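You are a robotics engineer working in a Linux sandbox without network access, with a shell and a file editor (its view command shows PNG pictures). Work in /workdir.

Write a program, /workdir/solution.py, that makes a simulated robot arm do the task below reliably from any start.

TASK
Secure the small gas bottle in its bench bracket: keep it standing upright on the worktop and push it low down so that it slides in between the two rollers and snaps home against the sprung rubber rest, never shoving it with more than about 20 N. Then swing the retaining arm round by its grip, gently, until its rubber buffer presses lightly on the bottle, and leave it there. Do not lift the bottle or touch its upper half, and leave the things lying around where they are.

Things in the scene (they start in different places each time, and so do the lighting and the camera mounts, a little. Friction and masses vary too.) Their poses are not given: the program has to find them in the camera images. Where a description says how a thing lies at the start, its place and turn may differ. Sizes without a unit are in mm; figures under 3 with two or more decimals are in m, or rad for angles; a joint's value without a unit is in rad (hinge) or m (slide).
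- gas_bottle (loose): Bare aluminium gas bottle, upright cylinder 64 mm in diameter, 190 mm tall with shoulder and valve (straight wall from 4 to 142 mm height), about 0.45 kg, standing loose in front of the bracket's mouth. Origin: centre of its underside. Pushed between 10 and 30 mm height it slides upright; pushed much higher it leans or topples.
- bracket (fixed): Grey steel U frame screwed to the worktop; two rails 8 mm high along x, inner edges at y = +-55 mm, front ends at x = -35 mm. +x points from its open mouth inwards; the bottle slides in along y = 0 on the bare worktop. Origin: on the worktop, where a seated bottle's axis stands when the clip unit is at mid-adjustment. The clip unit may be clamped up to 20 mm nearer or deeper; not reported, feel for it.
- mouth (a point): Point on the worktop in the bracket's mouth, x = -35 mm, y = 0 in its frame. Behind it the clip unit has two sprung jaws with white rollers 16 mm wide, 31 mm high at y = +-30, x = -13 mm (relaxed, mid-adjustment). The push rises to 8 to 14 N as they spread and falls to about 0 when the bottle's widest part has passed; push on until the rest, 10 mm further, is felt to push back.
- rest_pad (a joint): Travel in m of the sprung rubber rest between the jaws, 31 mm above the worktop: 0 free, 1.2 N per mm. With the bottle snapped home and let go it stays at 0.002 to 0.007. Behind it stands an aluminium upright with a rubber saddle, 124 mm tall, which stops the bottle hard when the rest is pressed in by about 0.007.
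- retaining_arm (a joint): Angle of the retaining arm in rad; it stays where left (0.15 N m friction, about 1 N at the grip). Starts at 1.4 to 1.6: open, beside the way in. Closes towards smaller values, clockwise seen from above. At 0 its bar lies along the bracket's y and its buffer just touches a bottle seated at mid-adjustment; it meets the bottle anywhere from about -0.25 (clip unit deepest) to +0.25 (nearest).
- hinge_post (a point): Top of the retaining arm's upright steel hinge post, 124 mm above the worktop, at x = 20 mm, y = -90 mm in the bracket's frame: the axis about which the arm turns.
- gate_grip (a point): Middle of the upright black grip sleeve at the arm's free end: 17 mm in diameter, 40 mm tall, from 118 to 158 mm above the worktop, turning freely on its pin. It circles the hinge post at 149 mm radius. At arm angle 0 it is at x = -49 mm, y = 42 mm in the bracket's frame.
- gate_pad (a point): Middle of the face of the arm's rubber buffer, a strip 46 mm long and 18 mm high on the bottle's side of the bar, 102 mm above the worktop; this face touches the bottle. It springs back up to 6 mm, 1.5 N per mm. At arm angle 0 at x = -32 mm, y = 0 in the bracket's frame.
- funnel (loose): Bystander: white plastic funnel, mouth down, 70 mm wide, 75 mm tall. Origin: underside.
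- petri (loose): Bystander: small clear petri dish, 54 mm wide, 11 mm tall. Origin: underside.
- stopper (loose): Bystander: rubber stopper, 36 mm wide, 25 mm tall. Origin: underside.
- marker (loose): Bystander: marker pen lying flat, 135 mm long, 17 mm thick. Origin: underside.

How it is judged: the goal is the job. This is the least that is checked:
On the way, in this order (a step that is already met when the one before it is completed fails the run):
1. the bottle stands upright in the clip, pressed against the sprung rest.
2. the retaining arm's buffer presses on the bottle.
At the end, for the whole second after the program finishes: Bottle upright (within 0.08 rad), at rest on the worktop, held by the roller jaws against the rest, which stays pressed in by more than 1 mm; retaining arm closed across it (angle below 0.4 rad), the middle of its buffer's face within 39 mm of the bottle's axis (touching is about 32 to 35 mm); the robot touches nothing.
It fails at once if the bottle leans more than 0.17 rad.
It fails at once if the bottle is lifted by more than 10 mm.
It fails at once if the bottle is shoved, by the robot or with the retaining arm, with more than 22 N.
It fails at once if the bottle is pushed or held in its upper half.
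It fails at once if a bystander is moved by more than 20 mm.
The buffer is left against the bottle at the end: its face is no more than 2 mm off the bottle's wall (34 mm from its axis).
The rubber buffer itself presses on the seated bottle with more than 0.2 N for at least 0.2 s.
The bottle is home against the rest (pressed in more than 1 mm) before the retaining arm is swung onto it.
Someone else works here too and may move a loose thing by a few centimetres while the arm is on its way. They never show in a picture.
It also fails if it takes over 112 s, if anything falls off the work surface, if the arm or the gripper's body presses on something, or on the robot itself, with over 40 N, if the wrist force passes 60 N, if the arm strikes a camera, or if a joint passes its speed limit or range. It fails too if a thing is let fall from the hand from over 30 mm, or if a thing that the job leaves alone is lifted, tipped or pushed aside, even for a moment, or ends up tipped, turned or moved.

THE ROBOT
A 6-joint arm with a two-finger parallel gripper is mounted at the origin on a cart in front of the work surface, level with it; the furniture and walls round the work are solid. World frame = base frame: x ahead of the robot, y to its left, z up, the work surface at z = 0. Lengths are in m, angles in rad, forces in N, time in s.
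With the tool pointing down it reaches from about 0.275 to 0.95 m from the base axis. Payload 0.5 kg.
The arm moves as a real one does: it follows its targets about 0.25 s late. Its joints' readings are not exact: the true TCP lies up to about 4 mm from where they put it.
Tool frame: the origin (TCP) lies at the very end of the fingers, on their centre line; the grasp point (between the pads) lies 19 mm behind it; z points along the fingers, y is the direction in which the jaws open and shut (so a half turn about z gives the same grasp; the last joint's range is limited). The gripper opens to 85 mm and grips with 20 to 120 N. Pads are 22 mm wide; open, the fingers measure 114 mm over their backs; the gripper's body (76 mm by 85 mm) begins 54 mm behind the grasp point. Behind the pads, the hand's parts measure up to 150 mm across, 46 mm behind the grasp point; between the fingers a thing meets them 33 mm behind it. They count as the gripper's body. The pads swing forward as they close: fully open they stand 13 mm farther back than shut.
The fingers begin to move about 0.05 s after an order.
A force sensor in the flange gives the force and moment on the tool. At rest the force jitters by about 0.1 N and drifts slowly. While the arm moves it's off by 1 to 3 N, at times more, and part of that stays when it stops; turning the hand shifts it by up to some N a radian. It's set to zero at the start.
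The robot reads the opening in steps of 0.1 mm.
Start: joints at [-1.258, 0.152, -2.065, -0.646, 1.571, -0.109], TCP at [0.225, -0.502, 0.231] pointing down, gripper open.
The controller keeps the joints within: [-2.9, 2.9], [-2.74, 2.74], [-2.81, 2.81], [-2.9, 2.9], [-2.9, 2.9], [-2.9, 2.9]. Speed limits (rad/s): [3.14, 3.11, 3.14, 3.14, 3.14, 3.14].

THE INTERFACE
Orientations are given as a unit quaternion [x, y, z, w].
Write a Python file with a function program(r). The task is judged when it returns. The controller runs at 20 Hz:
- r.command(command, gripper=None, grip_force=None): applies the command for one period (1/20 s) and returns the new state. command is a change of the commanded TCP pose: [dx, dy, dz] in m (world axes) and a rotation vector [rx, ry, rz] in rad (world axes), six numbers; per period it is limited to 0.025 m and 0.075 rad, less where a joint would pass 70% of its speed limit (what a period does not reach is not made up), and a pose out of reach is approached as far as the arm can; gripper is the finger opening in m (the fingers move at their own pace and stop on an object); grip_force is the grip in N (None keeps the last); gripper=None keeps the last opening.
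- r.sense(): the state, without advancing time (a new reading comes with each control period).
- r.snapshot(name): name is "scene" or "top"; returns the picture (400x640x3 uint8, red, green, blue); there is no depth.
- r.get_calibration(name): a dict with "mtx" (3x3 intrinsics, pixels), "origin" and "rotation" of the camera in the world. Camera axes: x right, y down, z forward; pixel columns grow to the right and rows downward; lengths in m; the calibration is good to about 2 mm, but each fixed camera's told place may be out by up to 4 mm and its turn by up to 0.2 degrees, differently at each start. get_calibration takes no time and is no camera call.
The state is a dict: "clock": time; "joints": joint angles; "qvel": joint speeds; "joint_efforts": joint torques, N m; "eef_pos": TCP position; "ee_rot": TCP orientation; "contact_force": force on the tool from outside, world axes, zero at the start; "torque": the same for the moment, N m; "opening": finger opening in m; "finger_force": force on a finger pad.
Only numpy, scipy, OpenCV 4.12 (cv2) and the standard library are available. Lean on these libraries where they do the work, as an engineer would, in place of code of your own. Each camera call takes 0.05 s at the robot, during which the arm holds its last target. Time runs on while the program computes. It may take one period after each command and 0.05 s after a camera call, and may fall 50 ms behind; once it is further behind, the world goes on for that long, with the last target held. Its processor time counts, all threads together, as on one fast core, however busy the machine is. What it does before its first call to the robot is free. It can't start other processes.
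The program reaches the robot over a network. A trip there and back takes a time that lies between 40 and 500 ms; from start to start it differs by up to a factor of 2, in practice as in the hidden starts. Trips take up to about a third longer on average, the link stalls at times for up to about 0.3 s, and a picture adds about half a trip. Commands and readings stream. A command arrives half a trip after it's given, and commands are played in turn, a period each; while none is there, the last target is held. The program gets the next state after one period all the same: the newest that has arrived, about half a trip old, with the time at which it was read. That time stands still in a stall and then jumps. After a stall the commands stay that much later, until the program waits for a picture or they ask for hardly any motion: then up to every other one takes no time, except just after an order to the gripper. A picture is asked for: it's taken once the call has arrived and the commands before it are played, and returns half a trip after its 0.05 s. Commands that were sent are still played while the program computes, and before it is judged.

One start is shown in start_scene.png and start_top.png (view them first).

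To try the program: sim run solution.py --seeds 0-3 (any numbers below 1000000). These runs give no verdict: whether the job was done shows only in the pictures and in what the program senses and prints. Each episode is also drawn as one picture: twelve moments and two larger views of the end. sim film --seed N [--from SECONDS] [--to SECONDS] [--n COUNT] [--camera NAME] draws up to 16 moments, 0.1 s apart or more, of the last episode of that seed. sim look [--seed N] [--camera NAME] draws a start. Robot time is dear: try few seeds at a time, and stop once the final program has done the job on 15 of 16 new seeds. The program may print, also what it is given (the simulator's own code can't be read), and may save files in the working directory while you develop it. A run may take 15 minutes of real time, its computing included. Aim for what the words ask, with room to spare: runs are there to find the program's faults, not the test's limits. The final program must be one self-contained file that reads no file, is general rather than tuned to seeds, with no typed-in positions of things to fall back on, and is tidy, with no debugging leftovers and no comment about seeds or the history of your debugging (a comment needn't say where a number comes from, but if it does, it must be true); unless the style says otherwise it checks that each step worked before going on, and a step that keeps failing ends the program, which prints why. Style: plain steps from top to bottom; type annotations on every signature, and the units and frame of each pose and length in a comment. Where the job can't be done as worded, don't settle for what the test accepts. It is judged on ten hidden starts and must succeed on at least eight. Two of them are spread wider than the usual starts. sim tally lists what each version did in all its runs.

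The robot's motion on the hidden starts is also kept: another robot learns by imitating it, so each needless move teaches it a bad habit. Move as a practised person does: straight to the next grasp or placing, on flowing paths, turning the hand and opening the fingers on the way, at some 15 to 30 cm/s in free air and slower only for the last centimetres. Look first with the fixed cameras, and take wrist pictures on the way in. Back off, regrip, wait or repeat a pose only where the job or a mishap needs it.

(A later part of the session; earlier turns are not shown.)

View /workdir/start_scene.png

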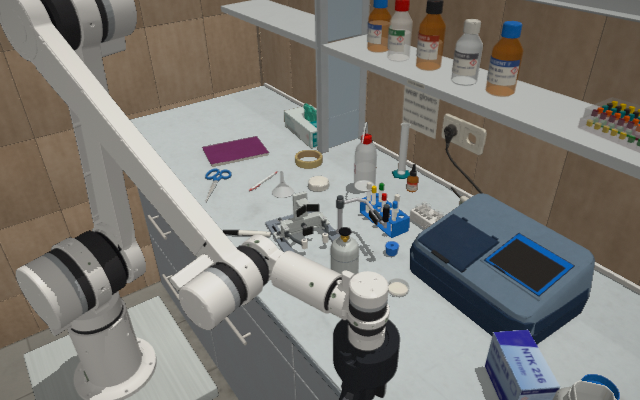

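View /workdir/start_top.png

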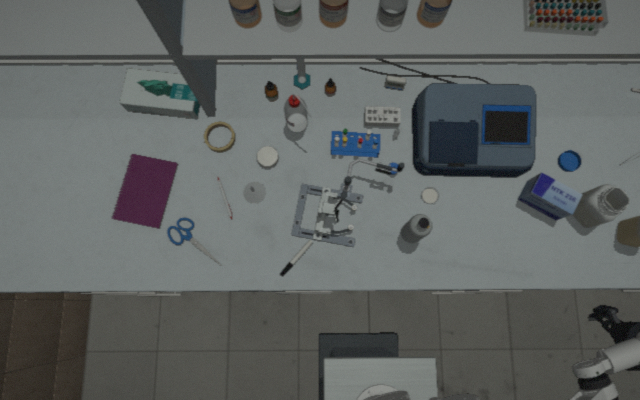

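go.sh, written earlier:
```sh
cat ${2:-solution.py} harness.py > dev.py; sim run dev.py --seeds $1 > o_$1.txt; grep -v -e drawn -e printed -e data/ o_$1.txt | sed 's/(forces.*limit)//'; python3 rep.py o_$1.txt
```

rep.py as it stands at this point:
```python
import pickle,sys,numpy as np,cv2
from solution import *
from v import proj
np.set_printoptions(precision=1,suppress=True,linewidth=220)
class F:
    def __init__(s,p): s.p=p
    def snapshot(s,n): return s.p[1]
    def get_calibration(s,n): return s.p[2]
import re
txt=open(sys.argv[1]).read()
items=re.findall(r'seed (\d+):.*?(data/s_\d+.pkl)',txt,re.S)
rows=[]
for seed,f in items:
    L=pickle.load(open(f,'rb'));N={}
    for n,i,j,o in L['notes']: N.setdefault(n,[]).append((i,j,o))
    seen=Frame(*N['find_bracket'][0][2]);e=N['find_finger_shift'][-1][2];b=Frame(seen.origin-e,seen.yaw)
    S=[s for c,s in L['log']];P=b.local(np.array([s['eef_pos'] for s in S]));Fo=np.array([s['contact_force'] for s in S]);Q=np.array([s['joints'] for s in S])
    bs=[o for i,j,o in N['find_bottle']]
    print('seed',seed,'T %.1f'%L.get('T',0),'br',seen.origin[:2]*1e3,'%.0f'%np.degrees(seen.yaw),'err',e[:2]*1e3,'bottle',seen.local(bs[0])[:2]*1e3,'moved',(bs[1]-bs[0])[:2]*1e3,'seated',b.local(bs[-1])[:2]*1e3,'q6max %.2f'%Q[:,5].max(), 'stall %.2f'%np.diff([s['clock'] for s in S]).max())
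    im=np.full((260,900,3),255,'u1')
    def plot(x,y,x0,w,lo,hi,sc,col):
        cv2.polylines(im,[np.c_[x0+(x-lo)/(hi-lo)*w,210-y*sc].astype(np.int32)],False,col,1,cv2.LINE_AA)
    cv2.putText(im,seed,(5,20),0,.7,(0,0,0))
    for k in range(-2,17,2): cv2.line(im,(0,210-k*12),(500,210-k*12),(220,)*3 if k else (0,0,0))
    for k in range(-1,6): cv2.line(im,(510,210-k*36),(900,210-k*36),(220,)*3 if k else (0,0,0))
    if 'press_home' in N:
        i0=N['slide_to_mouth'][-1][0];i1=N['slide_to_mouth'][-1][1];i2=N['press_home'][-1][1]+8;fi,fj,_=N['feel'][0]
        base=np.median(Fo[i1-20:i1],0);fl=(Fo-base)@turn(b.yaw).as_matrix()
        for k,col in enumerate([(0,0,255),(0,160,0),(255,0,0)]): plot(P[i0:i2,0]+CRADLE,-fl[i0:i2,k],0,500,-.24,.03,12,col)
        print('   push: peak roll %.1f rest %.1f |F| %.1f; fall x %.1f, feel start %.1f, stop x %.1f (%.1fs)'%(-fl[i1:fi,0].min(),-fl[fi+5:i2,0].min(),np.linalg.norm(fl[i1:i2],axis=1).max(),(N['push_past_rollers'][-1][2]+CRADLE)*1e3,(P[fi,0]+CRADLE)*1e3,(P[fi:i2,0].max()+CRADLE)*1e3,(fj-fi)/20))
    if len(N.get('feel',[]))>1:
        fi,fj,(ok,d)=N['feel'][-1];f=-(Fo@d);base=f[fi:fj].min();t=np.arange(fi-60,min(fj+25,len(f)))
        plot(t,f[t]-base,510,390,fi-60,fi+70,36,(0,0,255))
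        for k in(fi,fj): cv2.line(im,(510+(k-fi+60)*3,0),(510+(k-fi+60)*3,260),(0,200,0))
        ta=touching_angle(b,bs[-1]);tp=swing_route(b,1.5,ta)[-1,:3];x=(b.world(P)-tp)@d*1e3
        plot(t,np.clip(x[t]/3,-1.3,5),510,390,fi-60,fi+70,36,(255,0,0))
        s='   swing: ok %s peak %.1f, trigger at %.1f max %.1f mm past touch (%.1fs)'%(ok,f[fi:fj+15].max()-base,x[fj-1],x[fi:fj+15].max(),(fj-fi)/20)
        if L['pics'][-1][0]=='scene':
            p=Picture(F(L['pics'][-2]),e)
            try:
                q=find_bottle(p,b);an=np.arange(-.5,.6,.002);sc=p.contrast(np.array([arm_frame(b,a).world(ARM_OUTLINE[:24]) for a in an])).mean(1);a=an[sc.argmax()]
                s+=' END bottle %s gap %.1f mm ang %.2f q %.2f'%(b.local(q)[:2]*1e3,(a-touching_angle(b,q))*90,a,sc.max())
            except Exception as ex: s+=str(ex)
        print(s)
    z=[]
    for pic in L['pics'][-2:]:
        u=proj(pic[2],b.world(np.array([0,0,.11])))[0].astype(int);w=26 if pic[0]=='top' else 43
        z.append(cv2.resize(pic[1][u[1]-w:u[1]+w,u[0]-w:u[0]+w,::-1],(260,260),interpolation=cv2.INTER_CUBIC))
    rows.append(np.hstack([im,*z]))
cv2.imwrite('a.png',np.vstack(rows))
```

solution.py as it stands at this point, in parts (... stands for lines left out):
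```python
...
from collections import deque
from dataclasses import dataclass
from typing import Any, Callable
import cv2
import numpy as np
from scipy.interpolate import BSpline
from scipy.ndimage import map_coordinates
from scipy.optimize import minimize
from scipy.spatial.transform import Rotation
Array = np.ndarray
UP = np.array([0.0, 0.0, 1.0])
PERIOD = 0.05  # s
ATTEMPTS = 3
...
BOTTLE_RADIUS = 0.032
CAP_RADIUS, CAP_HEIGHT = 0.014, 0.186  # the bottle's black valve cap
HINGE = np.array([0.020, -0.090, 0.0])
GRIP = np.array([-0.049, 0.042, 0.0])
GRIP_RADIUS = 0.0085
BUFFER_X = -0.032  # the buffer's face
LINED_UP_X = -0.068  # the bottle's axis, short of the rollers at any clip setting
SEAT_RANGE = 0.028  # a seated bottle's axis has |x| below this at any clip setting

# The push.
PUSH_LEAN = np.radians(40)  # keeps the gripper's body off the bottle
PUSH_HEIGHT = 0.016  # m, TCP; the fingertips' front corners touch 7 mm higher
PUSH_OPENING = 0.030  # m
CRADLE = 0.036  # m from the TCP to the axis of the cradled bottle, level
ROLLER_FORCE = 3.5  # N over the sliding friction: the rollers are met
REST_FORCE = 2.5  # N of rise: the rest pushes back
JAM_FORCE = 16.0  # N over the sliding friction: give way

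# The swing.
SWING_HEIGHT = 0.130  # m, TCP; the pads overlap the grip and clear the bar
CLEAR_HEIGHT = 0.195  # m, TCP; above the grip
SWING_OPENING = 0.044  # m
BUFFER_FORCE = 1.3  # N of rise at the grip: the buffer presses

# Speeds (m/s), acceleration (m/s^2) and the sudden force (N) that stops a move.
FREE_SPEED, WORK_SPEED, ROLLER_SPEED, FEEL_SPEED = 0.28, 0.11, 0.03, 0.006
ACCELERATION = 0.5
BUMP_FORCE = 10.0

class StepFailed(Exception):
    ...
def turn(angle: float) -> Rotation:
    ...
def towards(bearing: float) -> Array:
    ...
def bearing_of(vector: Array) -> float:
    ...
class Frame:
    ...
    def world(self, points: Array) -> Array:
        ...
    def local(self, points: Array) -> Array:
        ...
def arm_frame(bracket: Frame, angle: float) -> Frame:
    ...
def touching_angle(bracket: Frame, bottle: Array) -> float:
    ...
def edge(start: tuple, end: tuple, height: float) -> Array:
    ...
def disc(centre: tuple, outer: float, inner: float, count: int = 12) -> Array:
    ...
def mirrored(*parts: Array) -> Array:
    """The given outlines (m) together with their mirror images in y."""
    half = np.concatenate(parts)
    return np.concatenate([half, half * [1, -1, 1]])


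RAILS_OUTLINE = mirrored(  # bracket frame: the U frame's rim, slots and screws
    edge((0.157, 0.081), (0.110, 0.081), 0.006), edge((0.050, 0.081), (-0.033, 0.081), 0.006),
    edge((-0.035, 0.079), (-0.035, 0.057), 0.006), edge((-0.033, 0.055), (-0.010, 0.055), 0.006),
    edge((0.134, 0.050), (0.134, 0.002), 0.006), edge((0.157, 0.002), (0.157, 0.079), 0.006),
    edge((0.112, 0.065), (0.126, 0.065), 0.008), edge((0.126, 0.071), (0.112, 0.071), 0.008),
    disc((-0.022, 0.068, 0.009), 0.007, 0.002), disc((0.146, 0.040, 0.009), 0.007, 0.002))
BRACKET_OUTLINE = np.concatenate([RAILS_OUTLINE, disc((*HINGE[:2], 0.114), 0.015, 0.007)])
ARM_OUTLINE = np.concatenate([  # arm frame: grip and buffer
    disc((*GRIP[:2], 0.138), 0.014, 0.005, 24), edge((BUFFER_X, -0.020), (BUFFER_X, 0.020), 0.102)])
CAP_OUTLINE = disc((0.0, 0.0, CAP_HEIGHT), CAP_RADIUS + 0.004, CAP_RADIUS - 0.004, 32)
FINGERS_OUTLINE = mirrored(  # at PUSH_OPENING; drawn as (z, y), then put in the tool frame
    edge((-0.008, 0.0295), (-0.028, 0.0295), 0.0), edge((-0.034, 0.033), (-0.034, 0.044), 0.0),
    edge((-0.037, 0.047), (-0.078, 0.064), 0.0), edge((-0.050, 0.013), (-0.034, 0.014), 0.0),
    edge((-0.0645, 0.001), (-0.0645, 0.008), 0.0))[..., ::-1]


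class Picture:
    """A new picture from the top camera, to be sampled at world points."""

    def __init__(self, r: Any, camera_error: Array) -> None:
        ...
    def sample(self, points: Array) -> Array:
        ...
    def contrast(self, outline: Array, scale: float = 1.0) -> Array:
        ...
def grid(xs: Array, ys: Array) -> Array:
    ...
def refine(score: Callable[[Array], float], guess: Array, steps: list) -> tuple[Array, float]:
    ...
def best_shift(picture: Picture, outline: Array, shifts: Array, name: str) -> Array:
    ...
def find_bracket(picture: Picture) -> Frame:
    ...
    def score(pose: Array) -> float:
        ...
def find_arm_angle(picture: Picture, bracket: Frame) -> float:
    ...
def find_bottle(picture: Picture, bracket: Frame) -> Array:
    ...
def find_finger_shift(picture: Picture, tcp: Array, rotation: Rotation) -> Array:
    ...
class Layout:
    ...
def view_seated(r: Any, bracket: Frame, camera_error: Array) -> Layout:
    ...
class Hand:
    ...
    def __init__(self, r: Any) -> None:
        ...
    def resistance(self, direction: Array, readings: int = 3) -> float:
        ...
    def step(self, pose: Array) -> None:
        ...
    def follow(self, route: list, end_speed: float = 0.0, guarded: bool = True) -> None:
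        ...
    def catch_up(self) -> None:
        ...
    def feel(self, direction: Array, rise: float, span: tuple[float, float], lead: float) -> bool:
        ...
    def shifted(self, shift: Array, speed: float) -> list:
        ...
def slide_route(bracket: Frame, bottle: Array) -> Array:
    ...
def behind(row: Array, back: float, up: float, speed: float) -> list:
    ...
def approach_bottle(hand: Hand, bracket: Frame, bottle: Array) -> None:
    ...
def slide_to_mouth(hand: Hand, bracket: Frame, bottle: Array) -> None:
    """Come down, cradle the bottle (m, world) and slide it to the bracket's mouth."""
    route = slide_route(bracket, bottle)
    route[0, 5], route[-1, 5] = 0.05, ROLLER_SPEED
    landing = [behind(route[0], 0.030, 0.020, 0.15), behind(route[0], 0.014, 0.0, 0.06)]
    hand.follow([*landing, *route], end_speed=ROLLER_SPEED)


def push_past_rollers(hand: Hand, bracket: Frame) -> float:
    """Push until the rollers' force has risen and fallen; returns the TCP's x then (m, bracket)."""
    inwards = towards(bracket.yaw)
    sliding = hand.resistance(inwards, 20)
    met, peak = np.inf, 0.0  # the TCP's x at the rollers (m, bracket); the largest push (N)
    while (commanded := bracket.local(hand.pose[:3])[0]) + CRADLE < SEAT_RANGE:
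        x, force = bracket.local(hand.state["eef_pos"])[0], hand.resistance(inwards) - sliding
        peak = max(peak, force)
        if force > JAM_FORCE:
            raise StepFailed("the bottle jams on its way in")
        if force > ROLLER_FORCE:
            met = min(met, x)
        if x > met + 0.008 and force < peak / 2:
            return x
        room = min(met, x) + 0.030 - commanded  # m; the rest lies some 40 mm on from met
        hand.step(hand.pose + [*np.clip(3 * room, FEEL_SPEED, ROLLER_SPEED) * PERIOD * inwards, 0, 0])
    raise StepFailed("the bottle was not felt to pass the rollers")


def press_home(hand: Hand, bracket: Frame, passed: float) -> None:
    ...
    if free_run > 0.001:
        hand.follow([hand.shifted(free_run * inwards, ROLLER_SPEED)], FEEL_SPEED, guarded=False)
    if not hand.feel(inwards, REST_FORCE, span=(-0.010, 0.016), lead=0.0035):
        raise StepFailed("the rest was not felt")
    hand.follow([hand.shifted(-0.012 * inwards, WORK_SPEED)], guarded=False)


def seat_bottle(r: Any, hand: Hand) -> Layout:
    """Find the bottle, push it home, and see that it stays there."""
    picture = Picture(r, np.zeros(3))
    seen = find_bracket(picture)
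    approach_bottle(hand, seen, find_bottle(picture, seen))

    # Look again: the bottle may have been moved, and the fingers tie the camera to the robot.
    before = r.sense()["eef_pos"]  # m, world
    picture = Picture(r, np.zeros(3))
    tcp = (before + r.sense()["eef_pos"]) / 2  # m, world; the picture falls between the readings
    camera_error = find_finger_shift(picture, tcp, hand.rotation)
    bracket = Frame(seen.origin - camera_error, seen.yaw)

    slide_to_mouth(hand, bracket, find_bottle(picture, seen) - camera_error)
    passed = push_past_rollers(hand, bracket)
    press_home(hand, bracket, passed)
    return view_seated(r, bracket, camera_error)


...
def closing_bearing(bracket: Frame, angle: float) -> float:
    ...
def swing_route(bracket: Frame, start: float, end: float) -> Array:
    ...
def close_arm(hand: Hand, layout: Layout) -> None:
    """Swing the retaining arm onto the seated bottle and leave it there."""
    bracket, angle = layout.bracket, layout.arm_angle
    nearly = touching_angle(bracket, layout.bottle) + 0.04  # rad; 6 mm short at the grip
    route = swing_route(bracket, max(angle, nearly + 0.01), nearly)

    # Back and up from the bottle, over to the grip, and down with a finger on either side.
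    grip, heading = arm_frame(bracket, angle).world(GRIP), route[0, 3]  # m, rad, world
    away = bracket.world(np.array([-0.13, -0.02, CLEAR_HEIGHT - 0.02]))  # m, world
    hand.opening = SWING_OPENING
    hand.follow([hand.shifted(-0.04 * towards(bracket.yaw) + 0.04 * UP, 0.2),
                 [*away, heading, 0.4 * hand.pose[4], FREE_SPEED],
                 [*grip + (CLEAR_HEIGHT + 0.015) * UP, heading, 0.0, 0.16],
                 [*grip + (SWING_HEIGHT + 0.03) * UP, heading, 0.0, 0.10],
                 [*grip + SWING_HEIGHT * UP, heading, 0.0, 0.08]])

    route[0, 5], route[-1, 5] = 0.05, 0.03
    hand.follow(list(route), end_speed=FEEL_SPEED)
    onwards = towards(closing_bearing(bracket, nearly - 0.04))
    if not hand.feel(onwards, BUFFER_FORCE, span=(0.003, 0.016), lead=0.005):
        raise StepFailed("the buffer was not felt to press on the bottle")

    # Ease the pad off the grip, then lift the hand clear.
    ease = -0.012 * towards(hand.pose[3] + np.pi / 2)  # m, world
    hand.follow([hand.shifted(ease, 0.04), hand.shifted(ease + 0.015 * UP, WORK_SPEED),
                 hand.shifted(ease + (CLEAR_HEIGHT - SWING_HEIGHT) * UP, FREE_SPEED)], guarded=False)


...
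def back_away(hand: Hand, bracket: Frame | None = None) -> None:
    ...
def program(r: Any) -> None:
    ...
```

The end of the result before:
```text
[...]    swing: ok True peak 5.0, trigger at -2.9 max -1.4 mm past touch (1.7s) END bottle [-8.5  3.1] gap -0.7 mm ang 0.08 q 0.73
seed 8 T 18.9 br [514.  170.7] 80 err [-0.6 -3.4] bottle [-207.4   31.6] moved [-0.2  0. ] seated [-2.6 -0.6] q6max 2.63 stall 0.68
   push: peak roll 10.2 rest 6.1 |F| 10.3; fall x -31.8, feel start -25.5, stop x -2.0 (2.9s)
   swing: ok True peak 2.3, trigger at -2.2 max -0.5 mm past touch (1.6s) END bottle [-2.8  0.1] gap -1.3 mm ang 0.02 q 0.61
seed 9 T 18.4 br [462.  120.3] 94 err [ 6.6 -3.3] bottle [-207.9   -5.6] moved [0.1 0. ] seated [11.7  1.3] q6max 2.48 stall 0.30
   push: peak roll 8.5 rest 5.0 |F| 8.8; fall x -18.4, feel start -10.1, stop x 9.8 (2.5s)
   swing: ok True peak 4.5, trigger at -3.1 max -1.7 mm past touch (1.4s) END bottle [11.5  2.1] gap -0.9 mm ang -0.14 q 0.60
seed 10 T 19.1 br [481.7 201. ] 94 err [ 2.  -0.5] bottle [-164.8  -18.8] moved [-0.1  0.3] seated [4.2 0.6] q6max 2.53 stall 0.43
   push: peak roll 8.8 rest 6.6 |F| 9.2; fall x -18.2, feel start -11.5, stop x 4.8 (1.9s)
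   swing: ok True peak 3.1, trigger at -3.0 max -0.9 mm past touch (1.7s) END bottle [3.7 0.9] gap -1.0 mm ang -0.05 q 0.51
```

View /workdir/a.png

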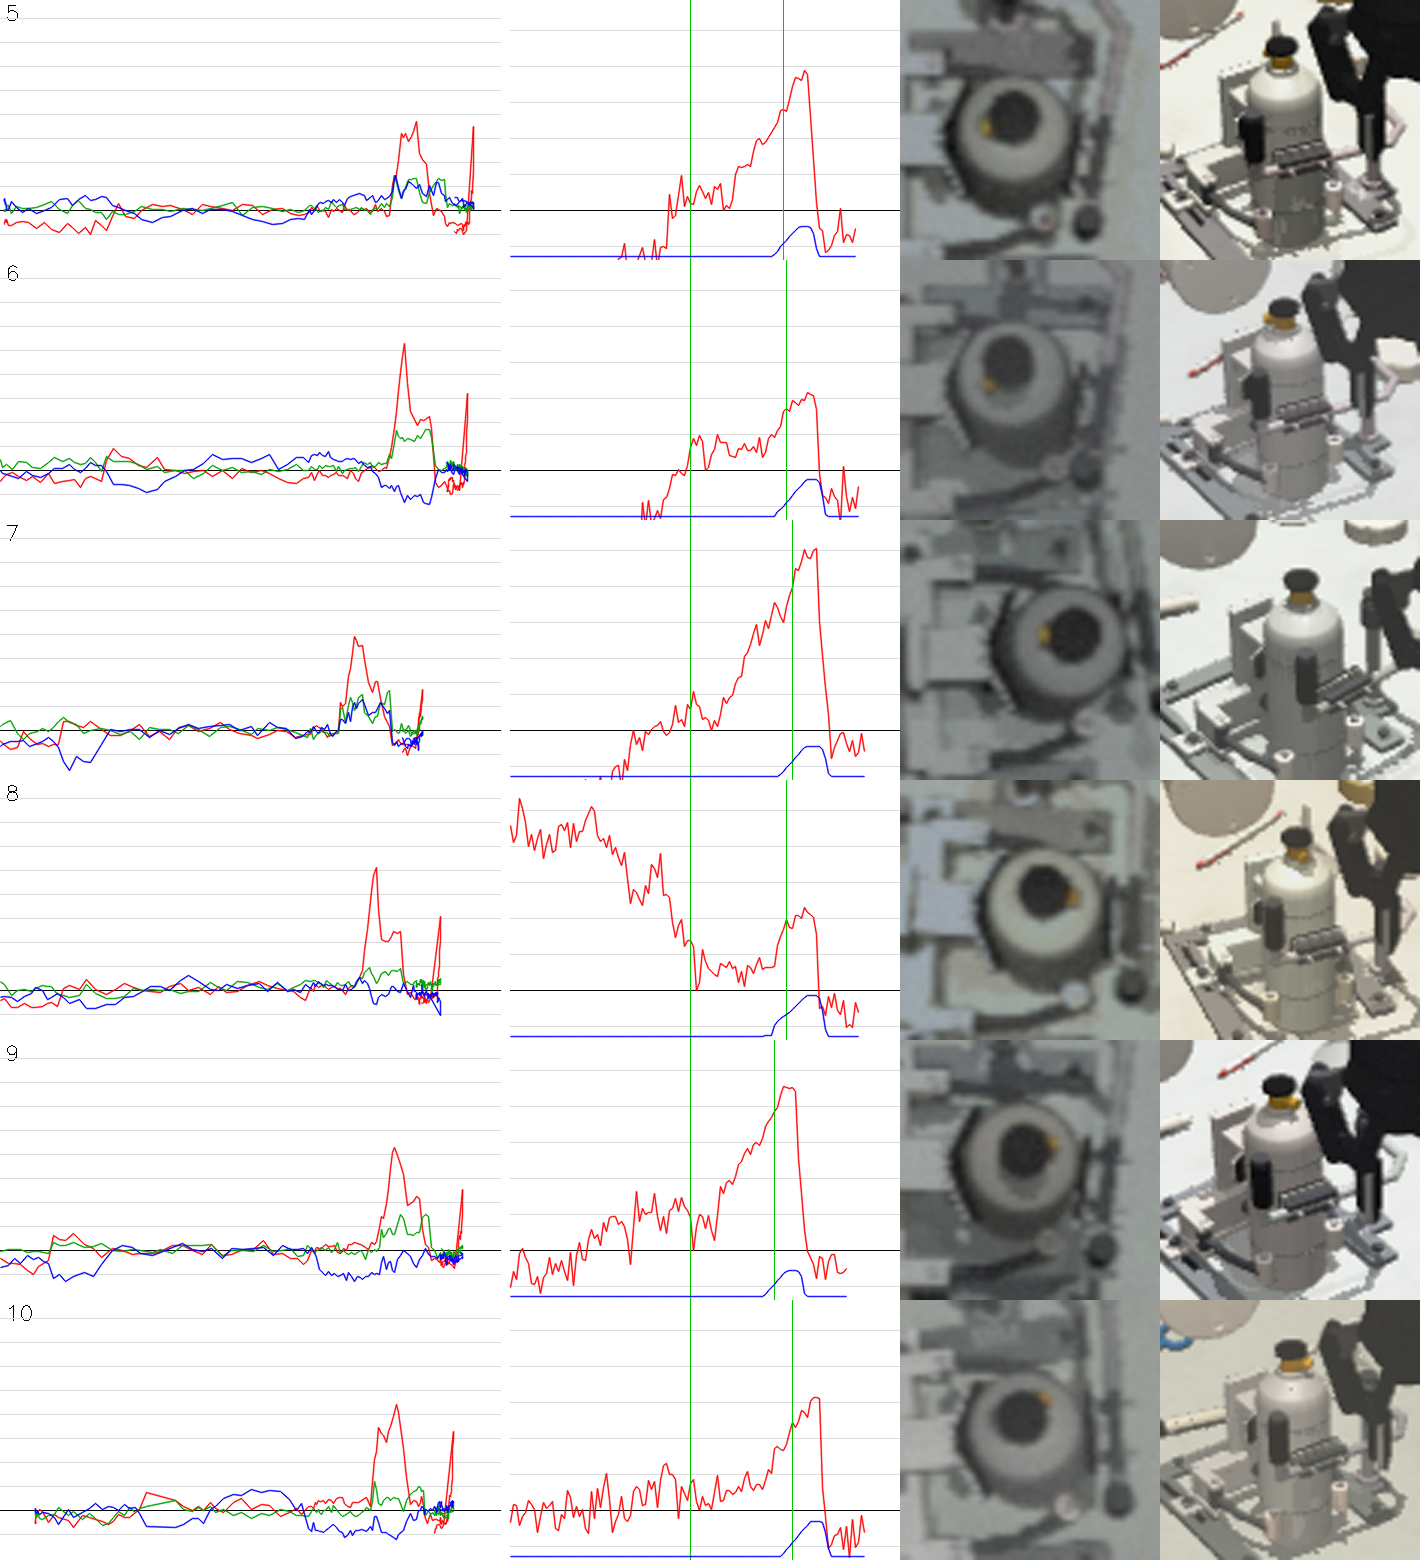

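```bash
cd /workdir; cat > df.py <<'E'
import pickle,re,sys,numpy as np,cv2
items=[]
for a in sys.argv[1:]: items+=re.findall(r'seed (\d+):.*?(data/s_\d+.pkl)',open(a).read(),re.S)
o=[]
for seed,f in items:
    L=pickle.load(open(f,'rb'));P=[p[1].mean(2) for p in L['pics'] if p[0]=='top']
    im=np.dstack([P[-1],P[1],P[0]])[110:300,190:500]*1.4
    im=cv2.resize(np.clip(im,0,255).astype('u1'),None,fx=1.6,fy=1.6);cv2.putText(im,seed,(5,20),0,.7,(0,0,0));o.append(im)
while len(o)%3:o.append(o[0]*0)
cv2.imwrite('b.png',np.vstack([np.hstack(o[i:i+3]) for i in range(0,len(o),3)]))
E
python3 df.py o1.txt o_5-10.txt
```

View /workdir/b.png

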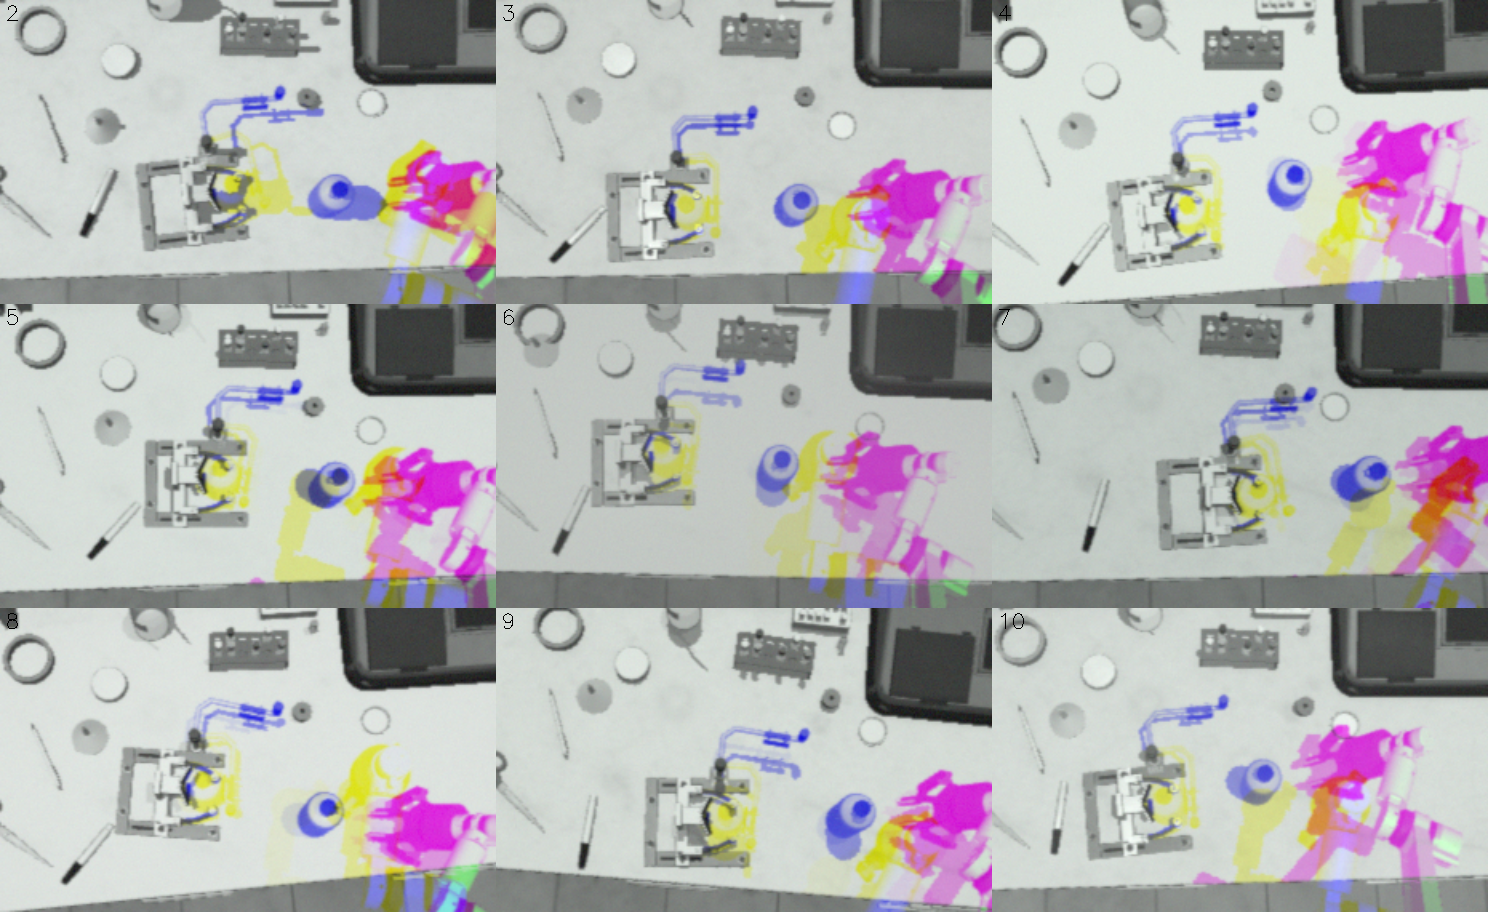

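```bash
cd /workdir; cat > ed2.py <<'E'
s=open('solution.py').read()
def rp(a,b):
    global s
    assert s.count(a)==1,a
    s=s.replace(a,b)
rp('''    edge((-0.008, 0.0295), (-0.028, 0.0295), 0.0), edge((-0.034, 0.033), (-0.034, 0.044), 0.0),
    edge((-0.037, 0.047), (-0.078, 0.064), 0.0), edge((-0.050, 0.013), (-0.034, 0.014), 0.0),
    edge((-0.0645, 0.001), (-0.0645, 0.008), 0.0))''','''    edge((-0.012, 0.0295), (-0.032, 0.0295), 0.0), edge((-0.038, 0.033), (-0.038, 0.044), 0.0),
    edge((-0.041, 0.047), (-0.082, 0.064), 0.0), edge((-0.054, 0.013), (-0.038, 0.014), 0.0),
    edge((-0.0685, 0.001), (-0.0685, 0.008), 0.0))''')
a=s.index('def push_past_rollers');b=s.index('def seat_bottle')
s=s[:a]+'''def push_past_rollers(hand: Hand, bracket: Frame) -> None:
    """Push until the rollers' force has risen and fallen, slowing down for the rest."""
    inwards = towards(bracket.yaw)
    sliding = hand.resistance(inwards, 20)  # N
    met, peak = np.inf, 0.0  # the TCP's x at the rollers (m, bracket); the largest push (N)
    while (commanded := bracket.local(hand.pose[:3])[0]) + CRADLE < SEAT_RANGE:
        x, force = bracket.local(hand.state["eef_pos"])[0], hand.resistance(inwards) - sliding
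        peak = max(peak, force)
        if force > JAM_FORCE:
            raise StepFailed("the bottle jams on its way in")
        if force > ROLLER_FORCE:
            met = min(met, x)
        if x > met + ROLLERS_TO_REST - 0.012 and force < peak / 2:
            return
        room = min(met, x) + ROLLERS_TO_REST - 0.006 - commanded  # m
        hand.step(hand.pose + [*np.clip(4 * room, FEEL_SPEED, ROLLER_SPEED) * PERIOD * inwards, 0, 0])
    raise StepFailed("the bottle was not felt to pass the rollers")


def press_home(hand: Hand, bracket: Frame) -> None:
    """Follow the bottle until the rest pushes back, then let go of it."""
    inwards = towards(bracket.yaw)
    if not hand.feel(inwards, REST_FORCE, span=(-0.010, 0.018), lead=0.0035):
        raise StepFailed("the rest was not felt")
    hand.follow([hand.shifted(-0.012 * inwards, WORK_SPEED)], guarded=False)


'''+s[b:]
rp('''    passed = push_past_rollers(hand, bracket)
    press_home(hand, bracket, passed)''','''    push_past_rollers(hand, bracket)
    press_home(hand, bracket)''')
rp('''ROLLER_FORCE = 3.5''','''ROLLERS_TO_REST = 0.037  # m of push from meeting the rollers to feeling the rest
ROLLER_FORCE = 3.5''')
rp('BUFFER_FORCE = 1.3','BUFFER_FORCE = 1.2')
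rp("+ 0.04  # rad; 6 mm short at the grip","+ 0.045  # rad; 7 mm short at the grip")
rp("nearly - 0.04))","nearly - 0.045))")
rp("span=(0.003, 0.016)","span=(0.002, 0.016)")
open('solution.py','w').write(s)
E
python3 ed2.py; sed -i "s/(N\['push_past_rollers'\]\[-1\]\[2\]+CRADLE)\*1e3/0/" rep.py; sh go.sh 11-16; python3 df.py o_11-16.txt
```

View /workdir/a.png

View /workdir/b.png

```text
seed 11: ran (21.45 s, 0.15 s of it while the program computed)
  peaks : {'wrist_N': 8.7, 'joint_speed': 0.22}
    The bottle is seated and the retaining arm is closed on it.
seed 12: ran (22.05 s, 0.15 s of it while the program computed)
  peaks : {'wrist_N': 8.78, 'joint_speed': 0.2}
    The bottle is seated and the retaining arm is closed on it.
seed 13: ran (21.54 s, 0.14 s of it while the program computed)
  peaks : {'wrist_N': 10.04, 'joint_speed': 0.22}
    The bottle is seated and the retaining arm is closed on it.
seed 14: ran (26.47 s, 0.14 s of it while the program computed)
  peaks : {'wrist_N': 9.66, 'joint_speed': 0.21}
    Closing the retaining arm failed: the hand bumped into something.
    The bottle is seated and the retaining arm is closed on it.
seed 15: ran (20.81 s, 0.13 s of it while the program computed)
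  peaks : {'wrist_N': 8.98, 'joint_speed': 0.23}
    The bottle is seated and the retaining arm is closed on it.
seed 16: ran (22.63 s, 0.13 s of it while the program computed)
  peaks : {'wrist_N': 9.12, 'joint_speed': 0.23}
    The bottle is seated and the retaining arm is closed on it.
6 run
seed 11 T 18.0 br [514.   61.7] 87 err [-3.6 -2.6] bottle [-198.1  -33.5] moved [-0.2  0.2] seated [-9.2 -0.6] q6max 2.15 stall 0.42
   push: peak roll 7.8 rest 6.2 |F| 7.8; fall x 0.0, feel start -22.1, stop x -8.7 (2.2s)
   swing: ok True peak 2.9, trigger at -4.6 max -2.6 mm past touch (1.4s) END bottle [-9.6  0.6] gap -1.1 mm ang 0.09 q 0.64
seed 12 T 18.8 br [479.   45.2] 92 err [-0.1  1.8] bottle [-182.5   18.8] moved [-0.1  0.1] seated [19.4 -0.8] q6max 2.43 stall 0.30
   push: peak roll 8.0 rest 8.0 |F| 8.6; fall x 0.0, feel start 7.1, stop x 20.4 (2.2s)
   swing: ok True peak 2.3, trigger at -2.0 max -0.4 mm past touch (1.8s) END bottle [20.   0.8] gap -0.4 mm ang -0.23 q 0.67
seed 13 T 18.4 br [525.2 134. ] 97 err [ 2.7 -0.2] bottle [-193.3   11.4] moved [-0.2 -0.1] seated [8.3 0.3] q6max 2.38 stall 0.32
   push: peak roll 8.4 rest 4.7 |F| 9.0; fall x 0.0, feel start -5.1, stop x 9.5 (2.2s)
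   swing: ok True peak 2.7, trigger at -4.1 max -2.6 mm past touch (1.4s) END bottle [6.5 1. ] gap -1.1 mm ang -0.08 q 0.45
seed 14 T 22.9 br [525.5 196.9] 91 err [0.9 5. ] bottle [-202.1  -16.5] moved [0. 0.] seated [ 3.1 -0.7] q6max 2.52 stall 0.47
   push: peak roll 7.8 rest 8.1 |F| 8.7; fall x 0.0, feel start -8.0, stop x 4.7 (2.1s)
   swing: ok True peak 2.8, trigger at -1.3 max 0.9 mm past touch (2.0s) END bottle [ 3.8 -0.1] gap -0.5 mm ang -0.05 q 0.68
seed 15 T 17.6 br [454.2 102. ] 86 err [0.2 2.3] bottle [-192.2   -2.2] moved [ 0.1 -0. ] seated [-9.7  2. ] q6max 2.26 stall 0.44
   push: peak roll 7.1 rest 4.7 |F| 7.3; fall x 0.0, feel start -20.9, stop x -8.0 (2.1s)
   swing: ok True peak 2.9, trigger at -2.3 max -0.9 mm past touch (1.6s) END bottle [-10.1   2.1] gap -1.2 mm ang 0.09 q 0.57
seed 16 T 19.2 br [534.4 129. ] 85 err [-0.4 -4.1] bottle [-207.    19.2] moved [ 0.2 -0. ] seated [8.5 0.8] q6max 2.60 stall 0.42
   push: peak roll 7.6 rest 5.0 |F| 9.1; fall x 0.0, feel start -5.7, stop x 10.0 (2.5s)
   swing: ok True peak 2.5, trigger at -4.2 max -2.2 mm past touch (1.5s) END bottle [7.6 1.1] gap -1.1 mm ang -0.10 q 0.66
```

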